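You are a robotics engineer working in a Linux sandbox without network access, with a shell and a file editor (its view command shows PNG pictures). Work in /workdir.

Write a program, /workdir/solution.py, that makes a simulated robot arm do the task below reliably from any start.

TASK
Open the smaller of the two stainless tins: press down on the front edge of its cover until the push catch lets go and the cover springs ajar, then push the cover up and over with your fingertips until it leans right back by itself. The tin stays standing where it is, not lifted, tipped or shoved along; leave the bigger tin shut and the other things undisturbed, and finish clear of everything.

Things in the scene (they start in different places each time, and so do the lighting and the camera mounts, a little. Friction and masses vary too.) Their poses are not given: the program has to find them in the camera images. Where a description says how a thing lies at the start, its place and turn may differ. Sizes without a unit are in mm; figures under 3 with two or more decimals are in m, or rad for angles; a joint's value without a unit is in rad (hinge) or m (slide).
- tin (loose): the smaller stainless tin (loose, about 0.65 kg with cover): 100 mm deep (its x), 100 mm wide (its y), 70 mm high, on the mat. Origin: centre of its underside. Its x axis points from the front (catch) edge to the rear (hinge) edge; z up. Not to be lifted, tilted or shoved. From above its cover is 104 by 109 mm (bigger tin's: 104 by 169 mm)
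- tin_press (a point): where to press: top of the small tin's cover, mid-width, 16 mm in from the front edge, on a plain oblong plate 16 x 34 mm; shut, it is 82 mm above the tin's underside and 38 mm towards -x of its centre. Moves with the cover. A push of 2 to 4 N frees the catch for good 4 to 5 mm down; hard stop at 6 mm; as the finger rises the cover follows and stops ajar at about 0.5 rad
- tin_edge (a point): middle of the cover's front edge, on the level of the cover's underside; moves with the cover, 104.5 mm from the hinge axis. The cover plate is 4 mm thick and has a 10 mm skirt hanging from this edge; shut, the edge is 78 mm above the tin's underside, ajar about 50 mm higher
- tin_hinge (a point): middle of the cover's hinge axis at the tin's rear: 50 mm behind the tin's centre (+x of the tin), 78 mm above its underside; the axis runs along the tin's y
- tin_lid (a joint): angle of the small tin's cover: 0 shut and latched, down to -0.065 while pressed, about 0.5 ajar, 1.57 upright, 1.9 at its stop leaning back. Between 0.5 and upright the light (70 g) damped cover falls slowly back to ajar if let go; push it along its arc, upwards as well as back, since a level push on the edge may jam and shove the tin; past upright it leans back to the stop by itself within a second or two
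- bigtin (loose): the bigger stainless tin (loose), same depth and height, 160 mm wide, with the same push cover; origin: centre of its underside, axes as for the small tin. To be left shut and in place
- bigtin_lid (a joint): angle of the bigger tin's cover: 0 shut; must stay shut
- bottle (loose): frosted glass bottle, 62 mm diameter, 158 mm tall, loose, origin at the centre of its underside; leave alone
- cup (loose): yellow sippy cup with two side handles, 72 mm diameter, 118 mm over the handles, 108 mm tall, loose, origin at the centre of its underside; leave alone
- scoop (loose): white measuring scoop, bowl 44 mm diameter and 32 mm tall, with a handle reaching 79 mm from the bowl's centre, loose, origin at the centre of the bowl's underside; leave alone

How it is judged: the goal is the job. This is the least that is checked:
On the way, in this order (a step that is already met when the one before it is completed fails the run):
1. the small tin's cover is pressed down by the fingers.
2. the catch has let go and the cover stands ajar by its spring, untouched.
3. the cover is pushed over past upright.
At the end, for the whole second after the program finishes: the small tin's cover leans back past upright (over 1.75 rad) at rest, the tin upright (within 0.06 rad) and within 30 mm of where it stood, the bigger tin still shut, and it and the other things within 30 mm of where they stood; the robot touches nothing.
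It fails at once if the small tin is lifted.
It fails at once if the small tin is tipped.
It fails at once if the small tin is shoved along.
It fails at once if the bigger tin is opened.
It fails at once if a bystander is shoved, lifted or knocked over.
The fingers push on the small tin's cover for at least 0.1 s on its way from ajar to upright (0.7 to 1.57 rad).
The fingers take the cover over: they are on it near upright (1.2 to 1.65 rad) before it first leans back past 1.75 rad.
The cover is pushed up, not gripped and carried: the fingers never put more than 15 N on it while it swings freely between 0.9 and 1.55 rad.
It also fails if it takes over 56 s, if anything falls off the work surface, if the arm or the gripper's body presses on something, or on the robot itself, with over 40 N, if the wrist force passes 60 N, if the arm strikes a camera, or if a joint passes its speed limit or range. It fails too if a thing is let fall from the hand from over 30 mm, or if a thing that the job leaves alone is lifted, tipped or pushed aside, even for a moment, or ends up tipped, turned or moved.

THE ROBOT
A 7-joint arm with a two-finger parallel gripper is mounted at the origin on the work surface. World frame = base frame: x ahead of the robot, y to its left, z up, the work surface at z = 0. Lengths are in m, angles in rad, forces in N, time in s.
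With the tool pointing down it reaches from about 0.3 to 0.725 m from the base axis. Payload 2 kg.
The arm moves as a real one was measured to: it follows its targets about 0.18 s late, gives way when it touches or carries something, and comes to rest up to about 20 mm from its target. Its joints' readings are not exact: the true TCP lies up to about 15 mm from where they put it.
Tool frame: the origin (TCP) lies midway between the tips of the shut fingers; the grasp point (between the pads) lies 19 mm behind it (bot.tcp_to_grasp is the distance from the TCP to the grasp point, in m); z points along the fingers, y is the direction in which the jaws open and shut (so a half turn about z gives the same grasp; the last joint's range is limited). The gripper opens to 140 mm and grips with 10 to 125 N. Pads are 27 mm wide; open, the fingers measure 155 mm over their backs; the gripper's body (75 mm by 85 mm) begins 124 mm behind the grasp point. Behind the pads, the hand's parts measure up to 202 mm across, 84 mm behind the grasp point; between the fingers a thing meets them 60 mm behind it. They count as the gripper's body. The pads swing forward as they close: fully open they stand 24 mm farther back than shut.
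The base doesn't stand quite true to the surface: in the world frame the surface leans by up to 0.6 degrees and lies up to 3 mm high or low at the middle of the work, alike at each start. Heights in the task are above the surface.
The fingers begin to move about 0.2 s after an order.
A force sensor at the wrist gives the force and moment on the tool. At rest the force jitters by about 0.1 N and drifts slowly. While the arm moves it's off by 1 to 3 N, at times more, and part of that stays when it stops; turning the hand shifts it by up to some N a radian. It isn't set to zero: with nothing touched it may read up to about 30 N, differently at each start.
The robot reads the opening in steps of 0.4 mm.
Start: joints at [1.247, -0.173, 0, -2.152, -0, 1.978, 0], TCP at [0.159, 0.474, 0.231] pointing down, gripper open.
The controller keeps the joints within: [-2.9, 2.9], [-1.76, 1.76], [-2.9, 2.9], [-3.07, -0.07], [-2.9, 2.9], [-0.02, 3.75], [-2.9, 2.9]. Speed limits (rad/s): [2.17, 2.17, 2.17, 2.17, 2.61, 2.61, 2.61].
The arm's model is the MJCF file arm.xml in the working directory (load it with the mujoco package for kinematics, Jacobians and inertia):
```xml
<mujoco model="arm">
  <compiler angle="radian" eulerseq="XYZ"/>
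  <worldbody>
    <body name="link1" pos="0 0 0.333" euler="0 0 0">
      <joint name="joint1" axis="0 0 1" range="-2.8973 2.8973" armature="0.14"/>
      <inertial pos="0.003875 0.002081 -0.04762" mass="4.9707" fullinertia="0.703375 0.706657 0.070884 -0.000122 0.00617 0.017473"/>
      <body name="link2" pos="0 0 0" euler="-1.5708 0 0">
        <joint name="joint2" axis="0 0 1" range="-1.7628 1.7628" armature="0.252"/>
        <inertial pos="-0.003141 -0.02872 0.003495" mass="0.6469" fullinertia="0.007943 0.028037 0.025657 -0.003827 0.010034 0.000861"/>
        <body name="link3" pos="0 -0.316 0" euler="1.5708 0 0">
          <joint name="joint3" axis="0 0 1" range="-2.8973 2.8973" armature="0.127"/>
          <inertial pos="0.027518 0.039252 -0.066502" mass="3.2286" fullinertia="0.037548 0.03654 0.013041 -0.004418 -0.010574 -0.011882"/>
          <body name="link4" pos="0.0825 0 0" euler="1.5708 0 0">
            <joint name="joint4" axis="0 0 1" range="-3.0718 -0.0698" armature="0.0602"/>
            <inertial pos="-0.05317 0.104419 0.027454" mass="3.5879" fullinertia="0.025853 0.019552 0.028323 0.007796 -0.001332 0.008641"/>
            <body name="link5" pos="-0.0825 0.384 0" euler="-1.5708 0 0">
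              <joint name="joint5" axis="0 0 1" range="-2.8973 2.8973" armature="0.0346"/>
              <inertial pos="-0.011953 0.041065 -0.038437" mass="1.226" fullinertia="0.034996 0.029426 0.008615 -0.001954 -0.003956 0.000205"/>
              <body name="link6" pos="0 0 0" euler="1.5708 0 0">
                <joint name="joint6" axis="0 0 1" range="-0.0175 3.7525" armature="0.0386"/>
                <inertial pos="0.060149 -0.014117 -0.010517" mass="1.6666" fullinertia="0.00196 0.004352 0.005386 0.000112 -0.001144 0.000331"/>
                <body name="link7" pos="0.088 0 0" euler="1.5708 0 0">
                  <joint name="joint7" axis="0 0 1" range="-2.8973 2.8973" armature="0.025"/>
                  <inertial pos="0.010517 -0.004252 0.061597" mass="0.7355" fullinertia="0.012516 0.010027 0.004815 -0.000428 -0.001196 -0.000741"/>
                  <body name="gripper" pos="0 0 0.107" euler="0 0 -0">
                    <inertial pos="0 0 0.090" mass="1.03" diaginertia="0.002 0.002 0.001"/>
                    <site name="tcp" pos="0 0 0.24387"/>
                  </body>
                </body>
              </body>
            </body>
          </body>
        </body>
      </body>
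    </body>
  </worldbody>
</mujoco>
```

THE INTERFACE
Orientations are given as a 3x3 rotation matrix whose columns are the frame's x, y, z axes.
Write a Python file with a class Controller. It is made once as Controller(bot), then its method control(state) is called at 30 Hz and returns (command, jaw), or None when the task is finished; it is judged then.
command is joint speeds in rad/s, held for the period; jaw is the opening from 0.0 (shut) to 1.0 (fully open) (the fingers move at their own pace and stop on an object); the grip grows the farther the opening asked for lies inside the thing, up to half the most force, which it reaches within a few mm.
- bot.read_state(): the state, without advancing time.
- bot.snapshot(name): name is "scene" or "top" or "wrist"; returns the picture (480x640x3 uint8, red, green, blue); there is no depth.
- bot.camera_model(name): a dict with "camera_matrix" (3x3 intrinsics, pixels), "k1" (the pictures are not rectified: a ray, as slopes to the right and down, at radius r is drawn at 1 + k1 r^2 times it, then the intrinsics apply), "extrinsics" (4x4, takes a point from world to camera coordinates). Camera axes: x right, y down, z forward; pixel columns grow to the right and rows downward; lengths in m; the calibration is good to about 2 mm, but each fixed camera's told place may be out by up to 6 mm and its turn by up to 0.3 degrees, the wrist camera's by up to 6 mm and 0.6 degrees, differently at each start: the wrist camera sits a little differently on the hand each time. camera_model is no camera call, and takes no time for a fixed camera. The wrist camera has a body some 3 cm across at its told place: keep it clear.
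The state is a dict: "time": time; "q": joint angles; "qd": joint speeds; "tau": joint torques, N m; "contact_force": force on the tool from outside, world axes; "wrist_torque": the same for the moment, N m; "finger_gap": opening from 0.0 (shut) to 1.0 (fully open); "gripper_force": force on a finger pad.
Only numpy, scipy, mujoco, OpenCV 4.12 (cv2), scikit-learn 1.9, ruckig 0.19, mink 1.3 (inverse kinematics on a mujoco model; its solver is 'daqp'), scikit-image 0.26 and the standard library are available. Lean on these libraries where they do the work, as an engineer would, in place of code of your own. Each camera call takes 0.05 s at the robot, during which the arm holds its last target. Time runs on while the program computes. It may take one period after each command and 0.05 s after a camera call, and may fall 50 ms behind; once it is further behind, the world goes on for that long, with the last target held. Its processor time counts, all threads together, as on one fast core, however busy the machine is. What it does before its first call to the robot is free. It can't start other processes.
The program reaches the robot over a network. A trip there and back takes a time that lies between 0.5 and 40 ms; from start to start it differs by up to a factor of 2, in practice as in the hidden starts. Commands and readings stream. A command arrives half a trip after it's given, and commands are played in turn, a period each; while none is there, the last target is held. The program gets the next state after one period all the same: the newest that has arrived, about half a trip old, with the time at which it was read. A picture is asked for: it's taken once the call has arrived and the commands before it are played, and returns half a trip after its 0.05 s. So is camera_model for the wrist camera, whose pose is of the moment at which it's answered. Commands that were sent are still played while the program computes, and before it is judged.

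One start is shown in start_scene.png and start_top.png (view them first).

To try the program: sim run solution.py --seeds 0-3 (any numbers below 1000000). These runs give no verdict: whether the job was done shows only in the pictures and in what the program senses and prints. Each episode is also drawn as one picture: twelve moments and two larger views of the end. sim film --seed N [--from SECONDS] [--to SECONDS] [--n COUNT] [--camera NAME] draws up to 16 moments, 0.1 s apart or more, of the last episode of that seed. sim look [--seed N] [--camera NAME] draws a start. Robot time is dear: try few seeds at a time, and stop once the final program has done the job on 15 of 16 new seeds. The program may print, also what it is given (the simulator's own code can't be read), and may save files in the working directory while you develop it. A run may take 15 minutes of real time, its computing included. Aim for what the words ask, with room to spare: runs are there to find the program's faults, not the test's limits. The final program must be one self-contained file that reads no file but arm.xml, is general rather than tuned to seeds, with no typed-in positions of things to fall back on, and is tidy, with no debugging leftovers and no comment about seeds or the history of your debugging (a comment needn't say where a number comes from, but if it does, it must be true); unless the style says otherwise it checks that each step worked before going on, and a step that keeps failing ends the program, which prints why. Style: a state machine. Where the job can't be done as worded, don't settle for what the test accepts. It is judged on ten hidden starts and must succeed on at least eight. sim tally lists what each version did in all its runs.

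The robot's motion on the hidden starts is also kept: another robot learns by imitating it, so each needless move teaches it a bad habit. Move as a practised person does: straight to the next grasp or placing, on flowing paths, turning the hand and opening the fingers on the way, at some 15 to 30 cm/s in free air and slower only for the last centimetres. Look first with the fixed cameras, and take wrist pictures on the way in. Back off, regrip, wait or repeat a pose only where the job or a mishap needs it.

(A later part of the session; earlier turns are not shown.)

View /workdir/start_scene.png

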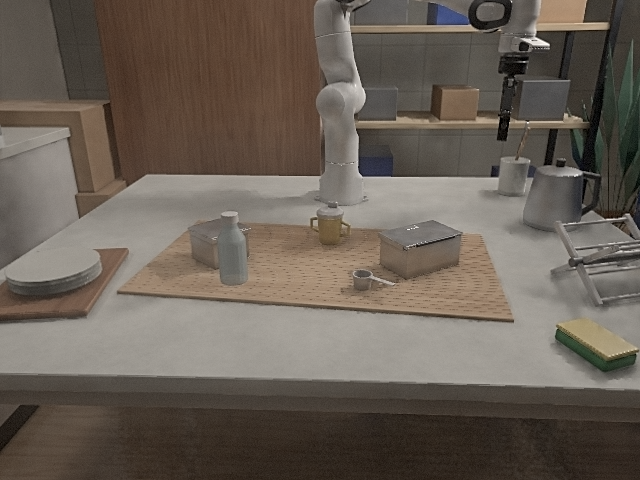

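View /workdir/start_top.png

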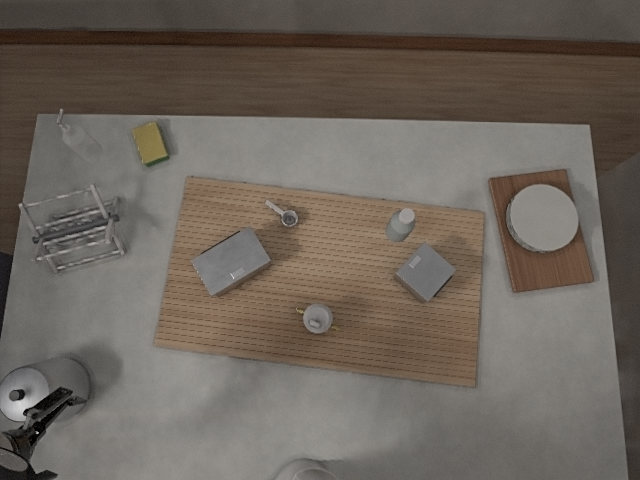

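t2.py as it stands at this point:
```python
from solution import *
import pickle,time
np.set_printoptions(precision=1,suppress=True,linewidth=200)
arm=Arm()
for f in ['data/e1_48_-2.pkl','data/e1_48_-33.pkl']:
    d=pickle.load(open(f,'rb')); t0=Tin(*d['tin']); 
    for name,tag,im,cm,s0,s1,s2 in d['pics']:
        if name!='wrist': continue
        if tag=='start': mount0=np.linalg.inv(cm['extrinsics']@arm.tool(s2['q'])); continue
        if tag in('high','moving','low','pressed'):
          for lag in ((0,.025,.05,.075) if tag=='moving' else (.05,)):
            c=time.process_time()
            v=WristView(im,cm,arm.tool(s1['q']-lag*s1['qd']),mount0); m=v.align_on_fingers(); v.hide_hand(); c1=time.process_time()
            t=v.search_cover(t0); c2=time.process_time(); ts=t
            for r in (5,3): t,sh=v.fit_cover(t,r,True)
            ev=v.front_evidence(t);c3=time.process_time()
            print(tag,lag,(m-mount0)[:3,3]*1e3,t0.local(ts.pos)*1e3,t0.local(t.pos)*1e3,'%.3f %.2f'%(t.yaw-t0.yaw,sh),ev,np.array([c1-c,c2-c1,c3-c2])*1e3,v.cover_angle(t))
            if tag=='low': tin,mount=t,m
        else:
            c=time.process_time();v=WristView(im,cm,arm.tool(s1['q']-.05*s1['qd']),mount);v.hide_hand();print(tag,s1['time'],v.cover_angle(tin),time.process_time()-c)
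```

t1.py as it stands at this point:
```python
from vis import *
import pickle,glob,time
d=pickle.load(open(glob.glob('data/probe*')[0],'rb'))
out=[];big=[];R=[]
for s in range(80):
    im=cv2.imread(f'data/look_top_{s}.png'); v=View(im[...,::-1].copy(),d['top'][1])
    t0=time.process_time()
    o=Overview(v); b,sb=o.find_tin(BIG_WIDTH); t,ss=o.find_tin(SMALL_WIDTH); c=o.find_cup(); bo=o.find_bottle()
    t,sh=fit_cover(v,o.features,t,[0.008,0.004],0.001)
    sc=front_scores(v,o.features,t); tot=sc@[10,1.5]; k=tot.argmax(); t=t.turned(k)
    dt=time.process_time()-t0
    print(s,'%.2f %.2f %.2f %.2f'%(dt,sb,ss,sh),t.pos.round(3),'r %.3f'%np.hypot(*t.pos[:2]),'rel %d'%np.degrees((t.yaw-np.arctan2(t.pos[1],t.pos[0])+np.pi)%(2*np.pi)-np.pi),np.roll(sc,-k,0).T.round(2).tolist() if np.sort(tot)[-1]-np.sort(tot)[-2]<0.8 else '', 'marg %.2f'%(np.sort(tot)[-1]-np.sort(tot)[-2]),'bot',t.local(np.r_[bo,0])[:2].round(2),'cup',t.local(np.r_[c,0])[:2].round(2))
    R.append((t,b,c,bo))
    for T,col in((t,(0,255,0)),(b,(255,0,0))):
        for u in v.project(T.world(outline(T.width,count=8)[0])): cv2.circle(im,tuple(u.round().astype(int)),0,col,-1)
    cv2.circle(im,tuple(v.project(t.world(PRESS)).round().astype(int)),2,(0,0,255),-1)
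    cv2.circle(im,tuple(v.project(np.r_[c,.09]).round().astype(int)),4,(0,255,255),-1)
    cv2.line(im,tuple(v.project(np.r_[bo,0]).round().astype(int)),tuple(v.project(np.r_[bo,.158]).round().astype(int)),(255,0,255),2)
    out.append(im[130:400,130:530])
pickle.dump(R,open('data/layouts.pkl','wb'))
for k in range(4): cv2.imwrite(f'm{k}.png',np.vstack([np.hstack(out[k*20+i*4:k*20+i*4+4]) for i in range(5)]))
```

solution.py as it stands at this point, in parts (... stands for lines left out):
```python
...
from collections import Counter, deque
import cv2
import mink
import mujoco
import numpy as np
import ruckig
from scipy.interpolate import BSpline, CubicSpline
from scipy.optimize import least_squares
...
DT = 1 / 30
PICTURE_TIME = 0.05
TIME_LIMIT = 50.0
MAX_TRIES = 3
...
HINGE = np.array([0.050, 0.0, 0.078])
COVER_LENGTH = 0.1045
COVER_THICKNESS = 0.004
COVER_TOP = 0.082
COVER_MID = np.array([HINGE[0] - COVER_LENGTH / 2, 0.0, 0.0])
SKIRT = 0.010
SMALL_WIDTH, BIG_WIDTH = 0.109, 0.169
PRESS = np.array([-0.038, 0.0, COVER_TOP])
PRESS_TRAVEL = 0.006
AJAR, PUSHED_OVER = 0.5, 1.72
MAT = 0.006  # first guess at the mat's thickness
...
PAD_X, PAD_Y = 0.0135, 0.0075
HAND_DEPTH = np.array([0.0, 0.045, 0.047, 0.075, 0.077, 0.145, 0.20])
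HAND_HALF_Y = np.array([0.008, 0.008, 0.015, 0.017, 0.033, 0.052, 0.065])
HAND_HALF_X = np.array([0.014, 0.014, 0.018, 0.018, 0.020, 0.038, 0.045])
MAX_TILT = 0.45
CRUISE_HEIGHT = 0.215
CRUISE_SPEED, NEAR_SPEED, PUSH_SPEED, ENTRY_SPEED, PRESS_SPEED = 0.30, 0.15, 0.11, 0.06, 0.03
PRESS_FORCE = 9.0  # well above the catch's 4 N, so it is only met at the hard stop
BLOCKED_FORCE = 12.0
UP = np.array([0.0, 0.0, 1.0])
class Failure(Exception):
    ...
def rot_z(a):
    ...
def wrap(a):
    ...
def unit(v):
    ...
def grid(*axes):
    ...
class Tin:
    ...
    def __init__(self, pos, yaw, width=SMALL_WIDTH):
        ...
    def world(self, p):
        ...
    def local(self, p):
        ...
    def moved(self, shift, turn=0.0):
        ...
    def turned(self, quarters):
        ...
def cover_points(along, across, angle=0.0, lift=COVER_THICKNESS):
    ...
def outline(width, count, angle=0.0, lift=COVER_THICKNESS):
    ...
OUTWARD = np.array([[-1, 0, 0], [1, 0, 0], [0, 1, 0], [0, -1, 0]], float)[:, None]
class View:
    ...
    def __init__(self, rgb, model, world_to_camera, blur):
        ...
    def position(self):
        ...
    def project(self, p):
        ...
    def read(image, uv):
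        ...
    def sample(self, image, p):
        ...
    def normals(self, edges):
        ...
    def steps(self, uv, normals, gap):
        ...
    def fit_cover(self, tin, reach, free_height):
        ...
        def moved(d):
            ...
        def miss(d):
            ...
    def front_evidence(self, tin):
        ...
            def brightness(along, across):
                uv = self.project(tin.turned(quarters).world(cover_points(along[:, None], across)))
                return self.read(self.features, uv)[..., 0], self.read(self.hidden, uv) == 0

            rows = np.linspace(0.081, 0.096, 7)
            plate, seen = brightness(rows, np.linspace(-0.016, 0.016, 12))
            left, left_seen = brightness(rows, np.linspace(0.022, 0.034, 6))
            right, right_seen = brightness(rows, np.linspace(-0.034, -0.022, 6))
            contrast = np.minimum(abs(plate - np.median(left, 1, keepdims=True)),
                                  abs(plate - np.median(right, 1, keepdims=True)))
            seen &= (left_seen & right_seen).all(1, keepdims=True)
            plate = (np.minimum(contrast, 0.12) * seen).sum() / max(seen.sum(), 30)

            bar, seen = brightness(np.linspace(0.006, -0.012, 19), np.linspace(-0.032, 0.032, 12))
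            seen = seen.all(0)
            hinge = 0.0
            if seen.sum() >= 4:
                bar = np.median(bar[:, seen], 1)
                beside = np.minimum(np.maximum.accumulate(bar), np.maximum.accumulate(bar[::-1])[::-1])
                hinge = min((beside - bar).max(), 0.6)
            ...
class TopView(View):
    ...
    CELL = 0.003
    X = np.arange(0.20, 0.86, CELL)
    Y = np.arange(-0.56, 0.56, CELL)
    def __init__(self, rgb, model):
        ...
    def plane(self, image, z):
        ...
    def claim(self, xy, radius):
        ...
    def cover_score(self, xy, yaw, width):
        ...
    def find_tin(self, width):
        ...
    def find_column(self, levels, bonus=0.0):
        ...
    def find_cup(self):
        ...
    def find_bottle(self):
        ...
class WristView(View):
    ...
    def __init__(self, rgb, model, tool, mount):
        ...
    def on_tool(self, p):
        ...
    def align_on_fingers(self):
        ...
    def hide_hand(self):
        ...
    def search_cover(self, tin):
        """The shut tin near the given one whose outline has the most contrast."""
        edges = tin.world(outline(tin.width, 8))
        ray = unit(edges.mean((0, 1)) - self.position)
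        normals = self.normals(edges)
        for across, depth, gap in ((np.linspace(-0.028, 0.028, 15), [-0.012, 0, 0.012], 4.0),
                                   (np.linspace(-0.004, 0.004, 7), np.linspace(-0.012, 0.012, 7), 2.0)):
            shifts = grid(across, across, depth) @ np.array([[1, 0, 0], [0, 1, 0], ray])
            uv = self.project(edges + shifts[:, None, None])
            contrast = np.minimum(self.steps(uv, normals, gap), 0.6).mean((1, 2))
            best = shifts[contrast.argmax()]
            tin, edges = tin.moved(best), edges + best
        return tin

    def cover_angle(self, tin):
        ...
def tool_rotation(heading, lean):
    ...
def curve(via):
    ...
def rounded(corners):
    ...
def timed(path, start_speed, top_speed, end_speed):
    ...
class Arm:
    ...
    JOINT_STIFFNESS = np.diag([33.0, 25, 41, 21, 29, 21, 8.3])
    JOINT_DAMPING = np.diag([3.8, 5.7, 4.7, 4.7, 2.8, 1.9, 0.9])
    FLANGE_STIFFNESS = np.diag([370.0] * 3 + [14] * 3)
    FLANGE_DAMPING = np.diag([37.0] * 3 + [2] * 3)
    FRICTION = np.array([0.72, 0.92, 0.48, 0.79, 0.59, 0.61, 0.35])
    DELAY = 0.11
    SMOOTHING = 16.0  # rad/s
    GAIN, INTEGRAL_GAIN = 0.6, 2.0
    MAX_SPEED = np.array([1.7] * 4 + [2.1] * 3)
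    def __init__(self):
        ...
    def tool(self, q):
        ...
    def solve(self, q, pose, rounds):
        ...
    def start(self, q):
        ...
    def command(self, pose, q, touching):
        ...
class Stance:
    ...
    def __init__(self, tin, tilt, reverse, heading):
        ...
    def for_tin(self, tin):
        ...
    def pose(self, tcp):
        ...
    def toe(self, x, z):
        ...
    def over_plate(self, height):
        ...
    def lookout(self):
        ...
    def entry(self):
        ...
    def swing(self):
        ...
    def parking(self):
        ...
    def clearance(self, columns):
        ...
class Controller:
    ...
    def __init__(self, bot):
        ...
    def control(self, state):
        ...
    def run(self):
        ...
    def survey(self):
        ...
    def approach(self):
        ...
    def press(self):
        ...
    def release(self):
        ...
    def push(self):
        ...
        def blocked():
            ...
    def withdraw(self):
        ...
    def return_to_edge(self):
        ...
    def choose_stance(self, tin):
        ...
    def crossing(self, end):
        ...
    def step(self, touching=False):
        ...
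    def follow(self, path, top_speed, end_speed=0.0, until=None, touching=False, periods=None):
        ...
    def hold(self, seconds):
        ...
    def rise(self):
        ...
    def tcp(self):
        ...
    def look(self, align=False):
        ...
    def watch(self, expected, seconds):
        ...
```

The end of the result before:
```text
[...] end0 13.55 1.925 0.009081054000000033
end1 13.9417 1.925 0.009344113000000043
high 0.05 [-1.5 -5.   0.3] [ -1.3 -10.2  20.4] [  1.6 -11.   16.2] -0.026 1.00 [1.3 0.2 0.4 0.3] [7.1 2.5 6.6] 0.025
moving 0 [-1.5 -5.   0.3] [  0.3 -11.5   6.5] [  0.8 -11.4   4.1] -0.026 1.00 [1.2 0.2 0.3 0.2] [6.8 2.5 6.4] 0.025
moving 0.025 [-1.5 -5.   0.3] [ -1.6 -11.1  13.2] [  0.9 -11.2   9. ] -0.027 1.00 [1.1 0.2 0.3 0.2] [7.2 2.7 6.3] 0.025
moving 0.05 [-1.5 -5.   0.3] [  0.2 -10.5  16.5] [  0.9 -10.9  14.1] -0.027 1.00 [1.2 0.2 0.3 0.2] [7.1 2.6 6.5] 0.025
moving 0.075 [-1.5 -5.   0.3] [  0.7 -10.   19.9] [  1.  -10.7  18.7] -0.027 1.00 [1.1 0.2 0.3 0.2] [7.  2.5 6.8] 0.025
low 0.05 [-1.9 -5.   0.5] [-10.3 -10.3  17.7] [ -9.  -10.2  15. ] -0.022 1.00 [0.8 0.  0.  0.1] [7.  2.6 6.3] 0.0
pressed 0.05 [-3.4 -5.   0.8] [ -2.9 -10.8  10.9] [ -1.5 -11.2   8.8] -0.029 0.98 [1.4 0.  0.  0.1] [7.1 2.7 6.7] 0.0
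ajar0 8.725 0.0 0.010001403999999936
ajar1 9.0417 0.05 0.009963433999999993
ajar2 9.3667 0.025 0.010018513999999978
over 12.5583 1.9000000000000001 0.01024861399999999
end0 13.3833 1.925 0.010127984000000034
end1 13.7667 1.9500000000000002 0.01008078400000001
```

```bash
cd /workdir; python - <<'E'
s=open('solution.py').read()
s=s.replace("""        edges = tin.world(outline(tin.width, 8))
        ray =""","""        edges = tin.world(outline(tin.width, 8))
        if tin.local(self.position)[0] < -0.10:  # the skirt's lower edge shows from the front
            edges = np.r_[edges, tin.world(outline(tin.width, 8, lift=-SKIRT)[:1])]
        ray =""").replace("hinge = min((beside - bar).max(), 0.6)","hinge = min((beside - bar).max(), 1.0)")
open('solution.py','w').write(s)
E
OMP_NUM_THREADS=1 python t2.py | grep -E "^(high|low|pressed|moving 0.05)"
for s in $(seq 80 159); do f=$(sim look --seed $s --camera top | cut -d' ' -f2); mv $f data/look_top_$s.png; done
cat > t1.py <<'E'
from solution import *
import pickle,glob,time
d=pickle.load(open(glob.glob('data/probe*')[0],'rb'))
out=[];crops=[];R=[];marg=[]
for s in range(160):
    im=cv2.imread(f'data/look_top_{s}.png')
    t0=time.process_time()
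    v=TopView(im[...,::-1].copy(),d['top'][1]); b=v.find_tin(BIG_WIDTH); t=v.find_tin(SMALL_WIDTH); c=v.find_cup(); bo=v.find_bottle()
    tot=v.front_evidence(t); t=t.turned(tot.argmax()); marg.append(np.diff(np.sort(tot))[-1])
    if marg[-1]<.4: print(s,tot.round(2),time.process_time()-t0)
    R.append((t.pos,t.yaw,b.pos,b.yaw,c,bo))
    g=np.linspace(-.07,.07,100); cr=v.sample(im,t.world(grid(g,g,[.082]).reshape(100,100,3))); cv2.putText(cr,str(s),(0,10),0,.35,(0,255,0)); crops.append(cv2.convertScaleAbs(cr,alpha=1.5))
    for T,col in((t,(0,255,0)),(b,(255,0,0))):
        for u in v.project(T.world(outline(T.width,8))).reshape(-1,2): cv2.circle(im,tuple(u.round().astype(int)),1,col,-1)
    cv2.circle(im,tuple(v.project(np.r_[c,.09]).round().astype(int)),7,(0,255,255),-1)
    cv2.line(im,tuple(v.project(np.r_[bo,0]).round().astype(int)),tuple(v.project(np.r_[bo,.158]).round().astype(int)),(255,0,255),4)
    out.append(cv2.resize(im[130:400,130:530],None,fx=.5,fy=.5,interpolation=cv2.INTER_AREA))
pickle.dump(R,open('data/layouts.pkl','wb'))
for k in range(2): cv2.imwrite(f'm{k}.png',np.vstack([np.hstack(out[k*80+i*8:k*80+i*8+8]) for i in range(10)]))
cv2.imwrite('m2.png',np.vstack([np.hstack(crops[i*16:i*16+16]) for i in range(10)]))
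E
OMP_NUM_THREADS=1 python t1.py
```

View /workdir/m2.png

View /workdir/m0.png

View /workdir/m1.png

```text
high 0.05 [-2.4 -1.   0.6] [-1.9  6.9 11.9] [-3.7  7.2  7.6] -0.031 1.00 [0.7 0.  0.1 0.2] [19.8  2.6  7. ] 0.0
moving 0.05 [-2.4 -1.   0.6] [-4.   6.6 11.9] [-3.6  6.8  7.9] -0.035 1.00 [0.8 0.  0.2 0.2] [6.8 2.5 5.7] 0.0
low 0.05 [-2.4 -1.   0.6] [-2.1  5.3 11.8] [-3.6  5.4  7.4] -0.034 1.00 [0.8 0.2 0.5 0.5] [6.7 2.5 5.3] 0.0
pressed 0.05 [-2.4 -0.5  0.6] [-1.4  5.   7.9] [-2.6  5.2  5.9] -0.029 1.00 [0.8 0.  0.2 0.5] [6.9 2.6 6.6] 0.0
high 0.05 [-1.5 -5.   0.3] [ -0.7 -10.2  20.7] [  1.7 -11.   16.1] -0.025 1.00 [1.3 0.2 0.4 0.3] [6.9 3.1 6.5] 0.025
moving 0.05 [-1.5 -5.   0.3] [ -0.6 -10.7  16.9] [  1.  -10.9  13.9] -0.027 1.00 [1.1 0.2 0.3 0.2] [6.9 3.1 6.3] 0.025
low 0.05 [-1.9 -5.   0.5] [-43.9  -9.1  15.2] [-41.9  -9.3  14.7] -0.027 0.62 [0.8 1.1 0.  0.5] [6.7 3.  5.9] 0.0
pressed 0.05 [-3.4 -5.   0.8] [ -2.5 -10.8  11.4] [ -1.4 -11.2   8.7] -0.028 0.98 [1.5 0.  0.  0.1] [6.8 3.  6.2] 0.0
13 [0.13 0.53 0.32 0.51] 0.07844340999999999
56 [0.23 0.77 1.02 0.47] 0.08038887100000025
61 [0.72 0.17 0.21 0.61] 0.08098525100000042
73 [0.14 0.53 0.17 0.85] 0.08358456199999953
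117 [0.57 0.21 0.07 0.06] 0.0813361920000002
125 [0.25 0.5  0.2  0.17] 0.08431130299999978
127 [0.29 0.09 0.62 0.13] 0.08326138199999988
130 [0.65 0.17 0.3  0.19] 0.08181311199999897
133 [0.28 0.58 0.13 0.2 ] 0.08711502299999907
156 [0.25 0.64 0.38 0.21] 0.10380881999999936
```

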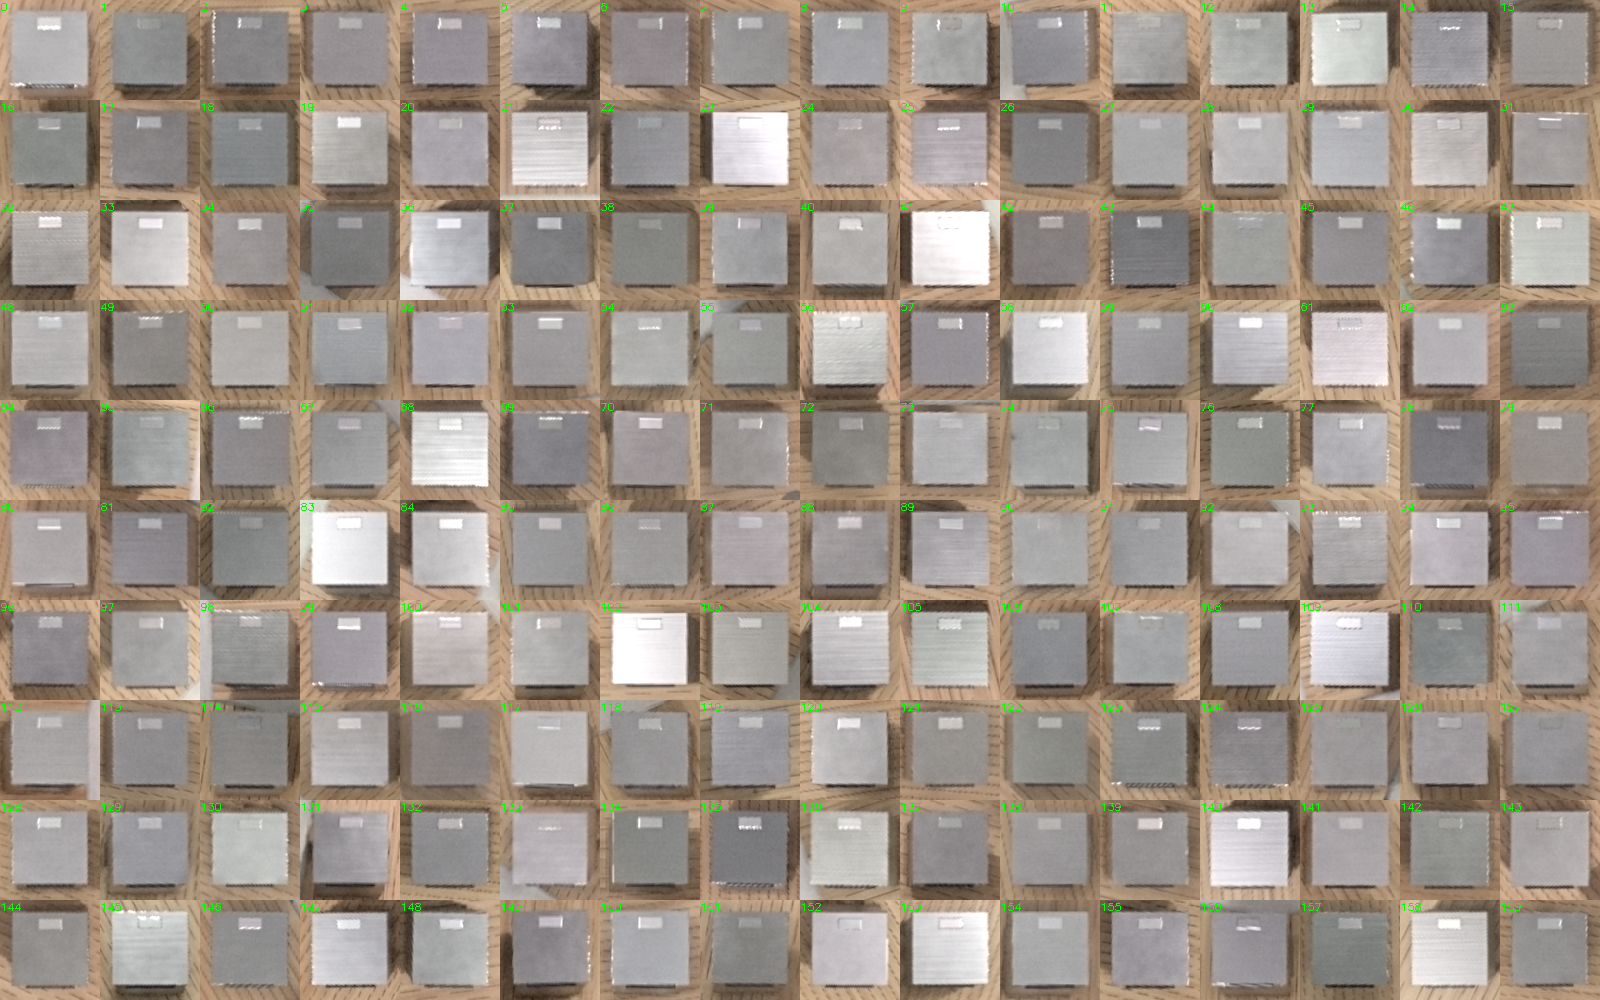

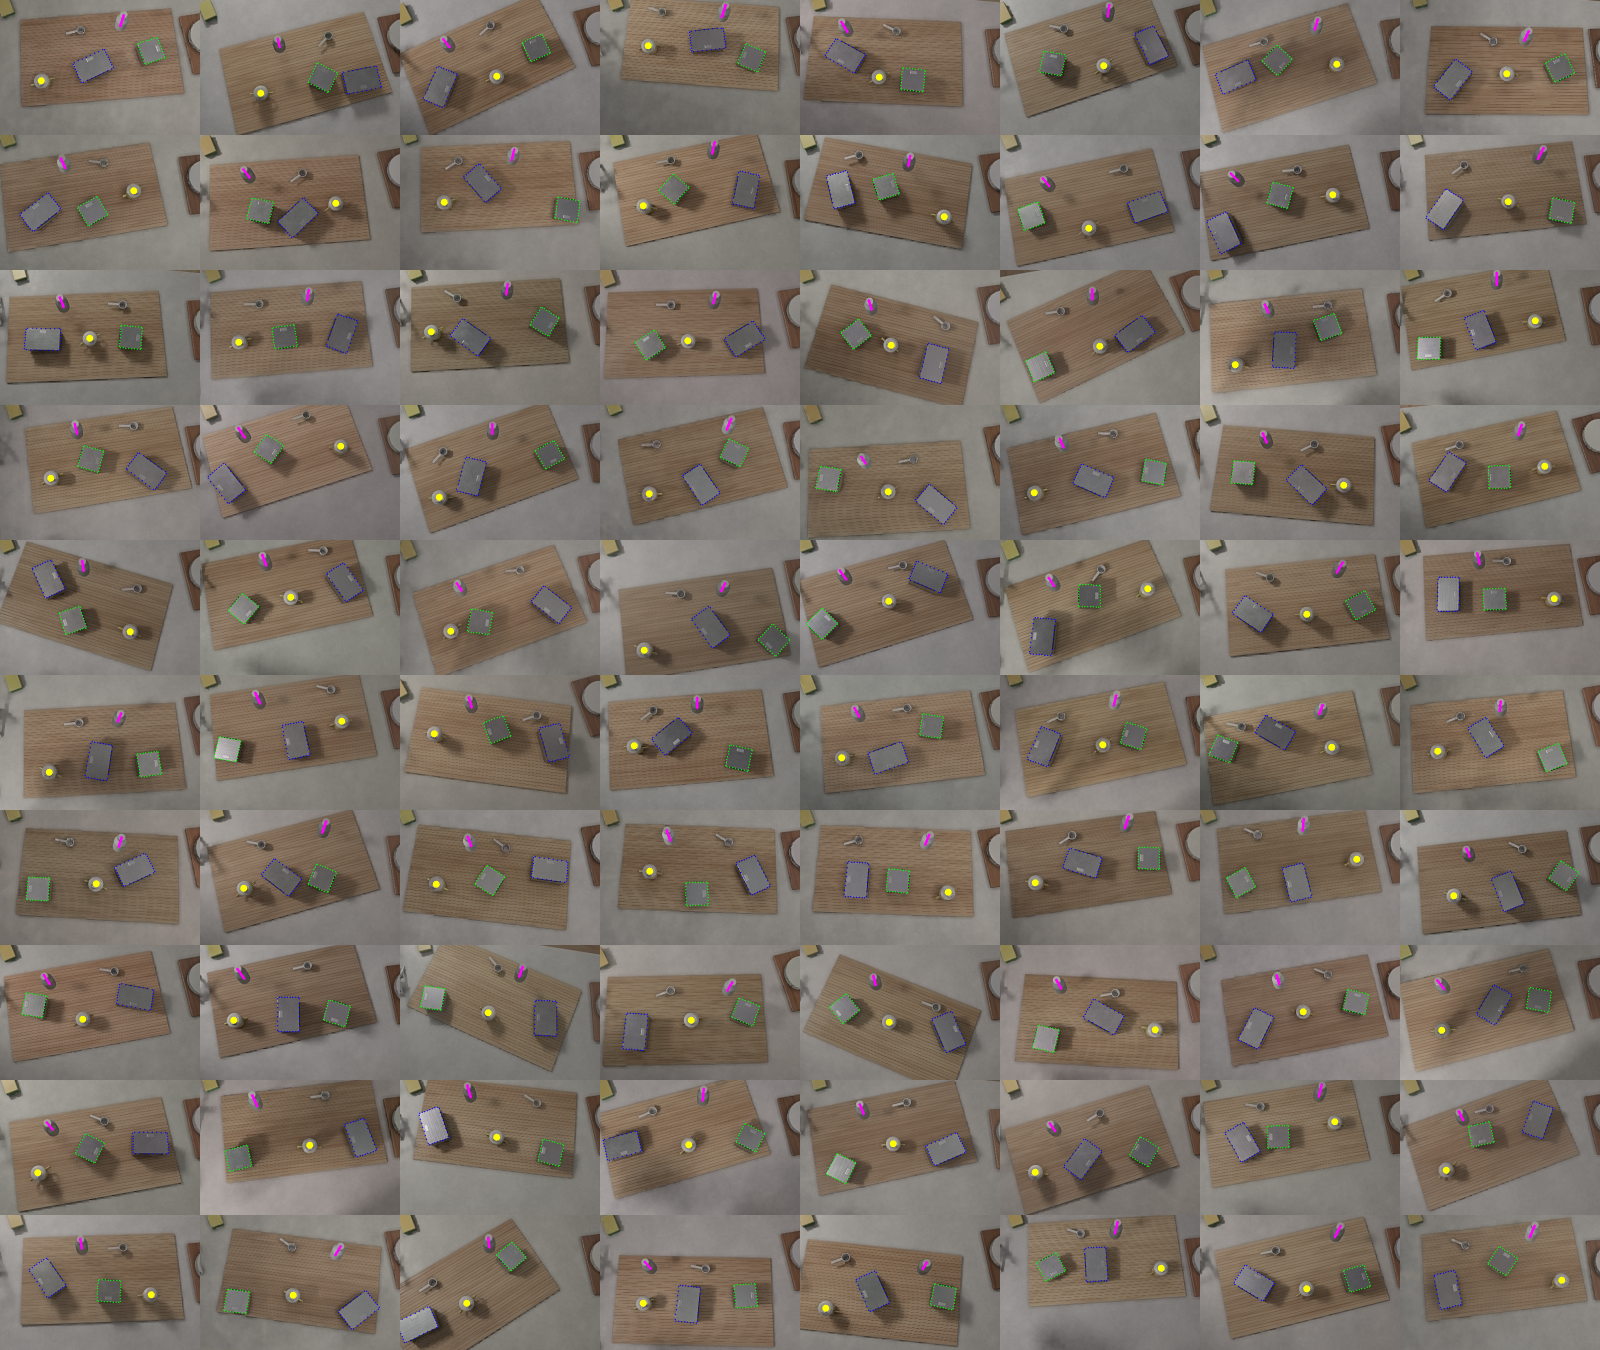

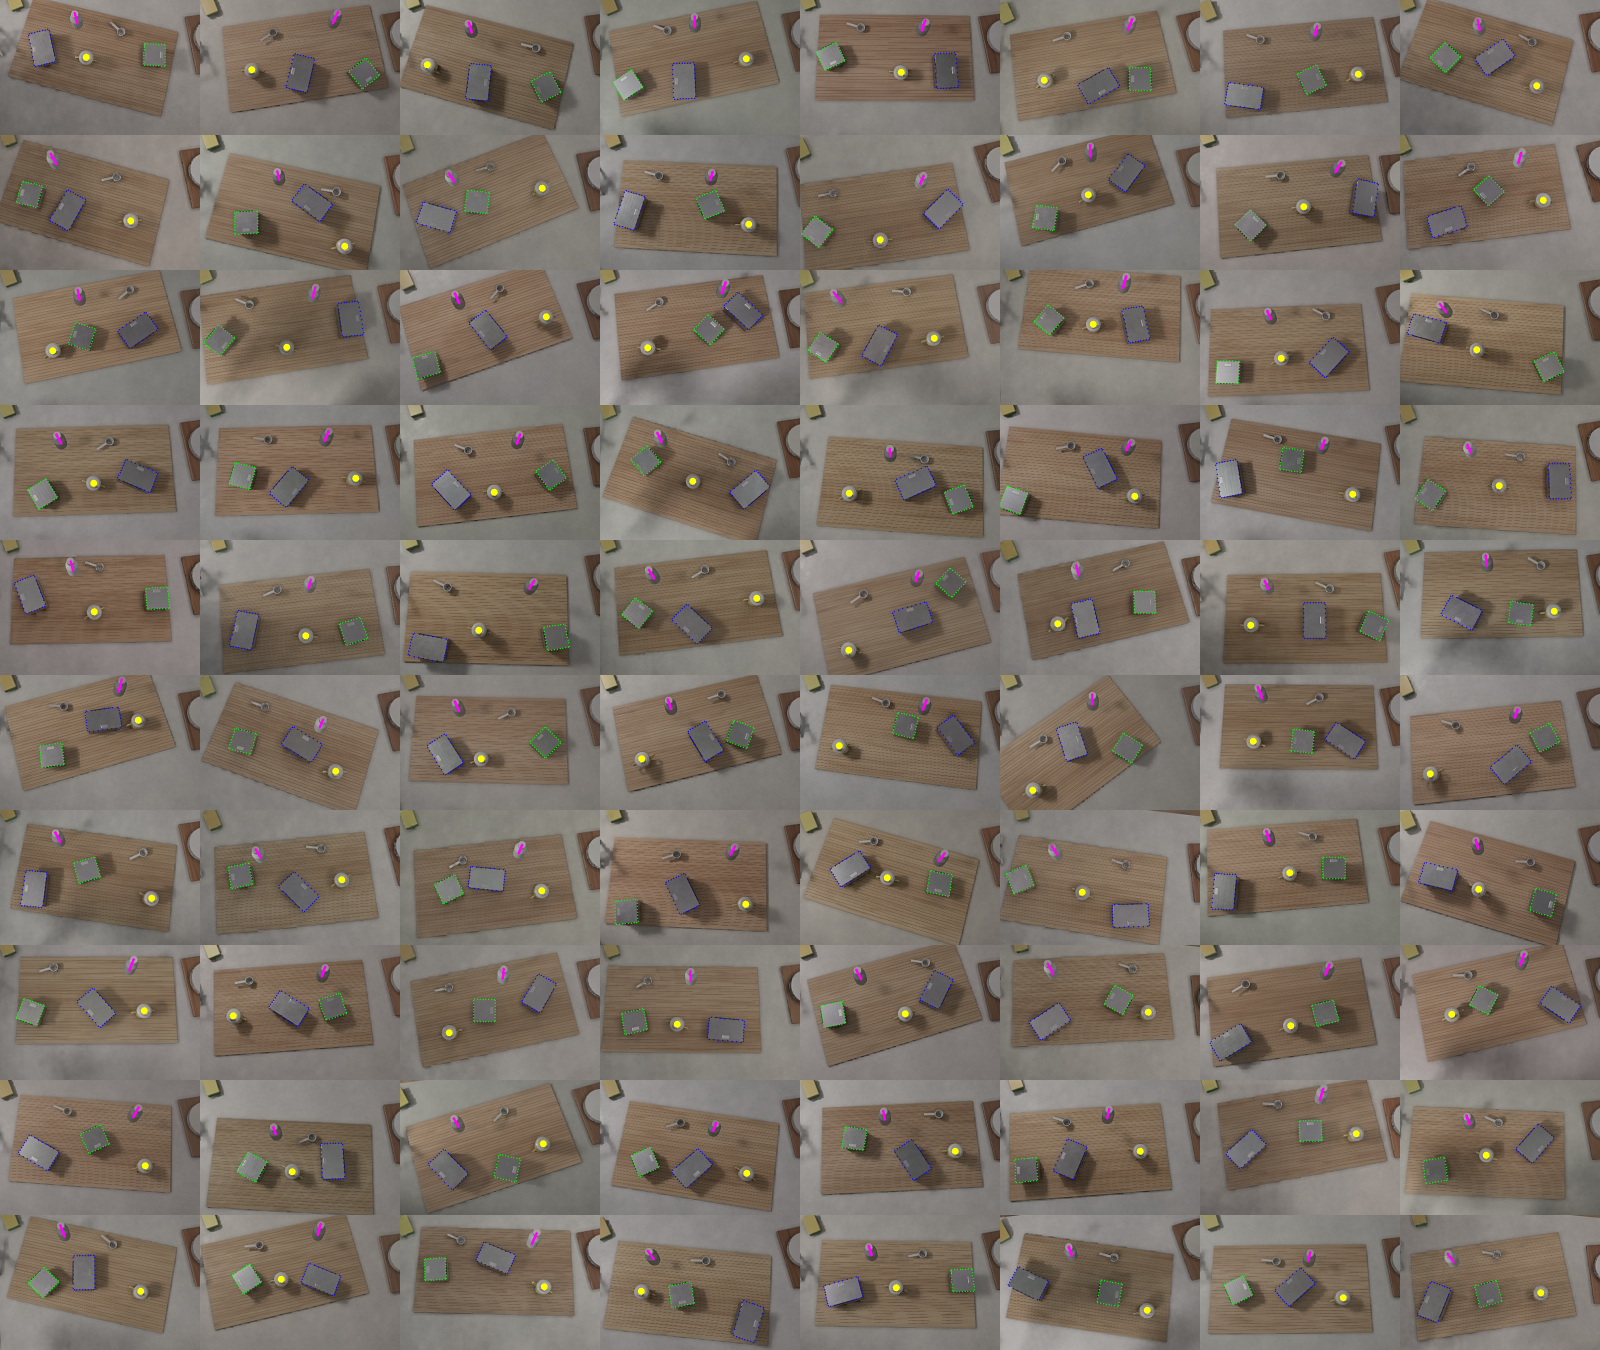

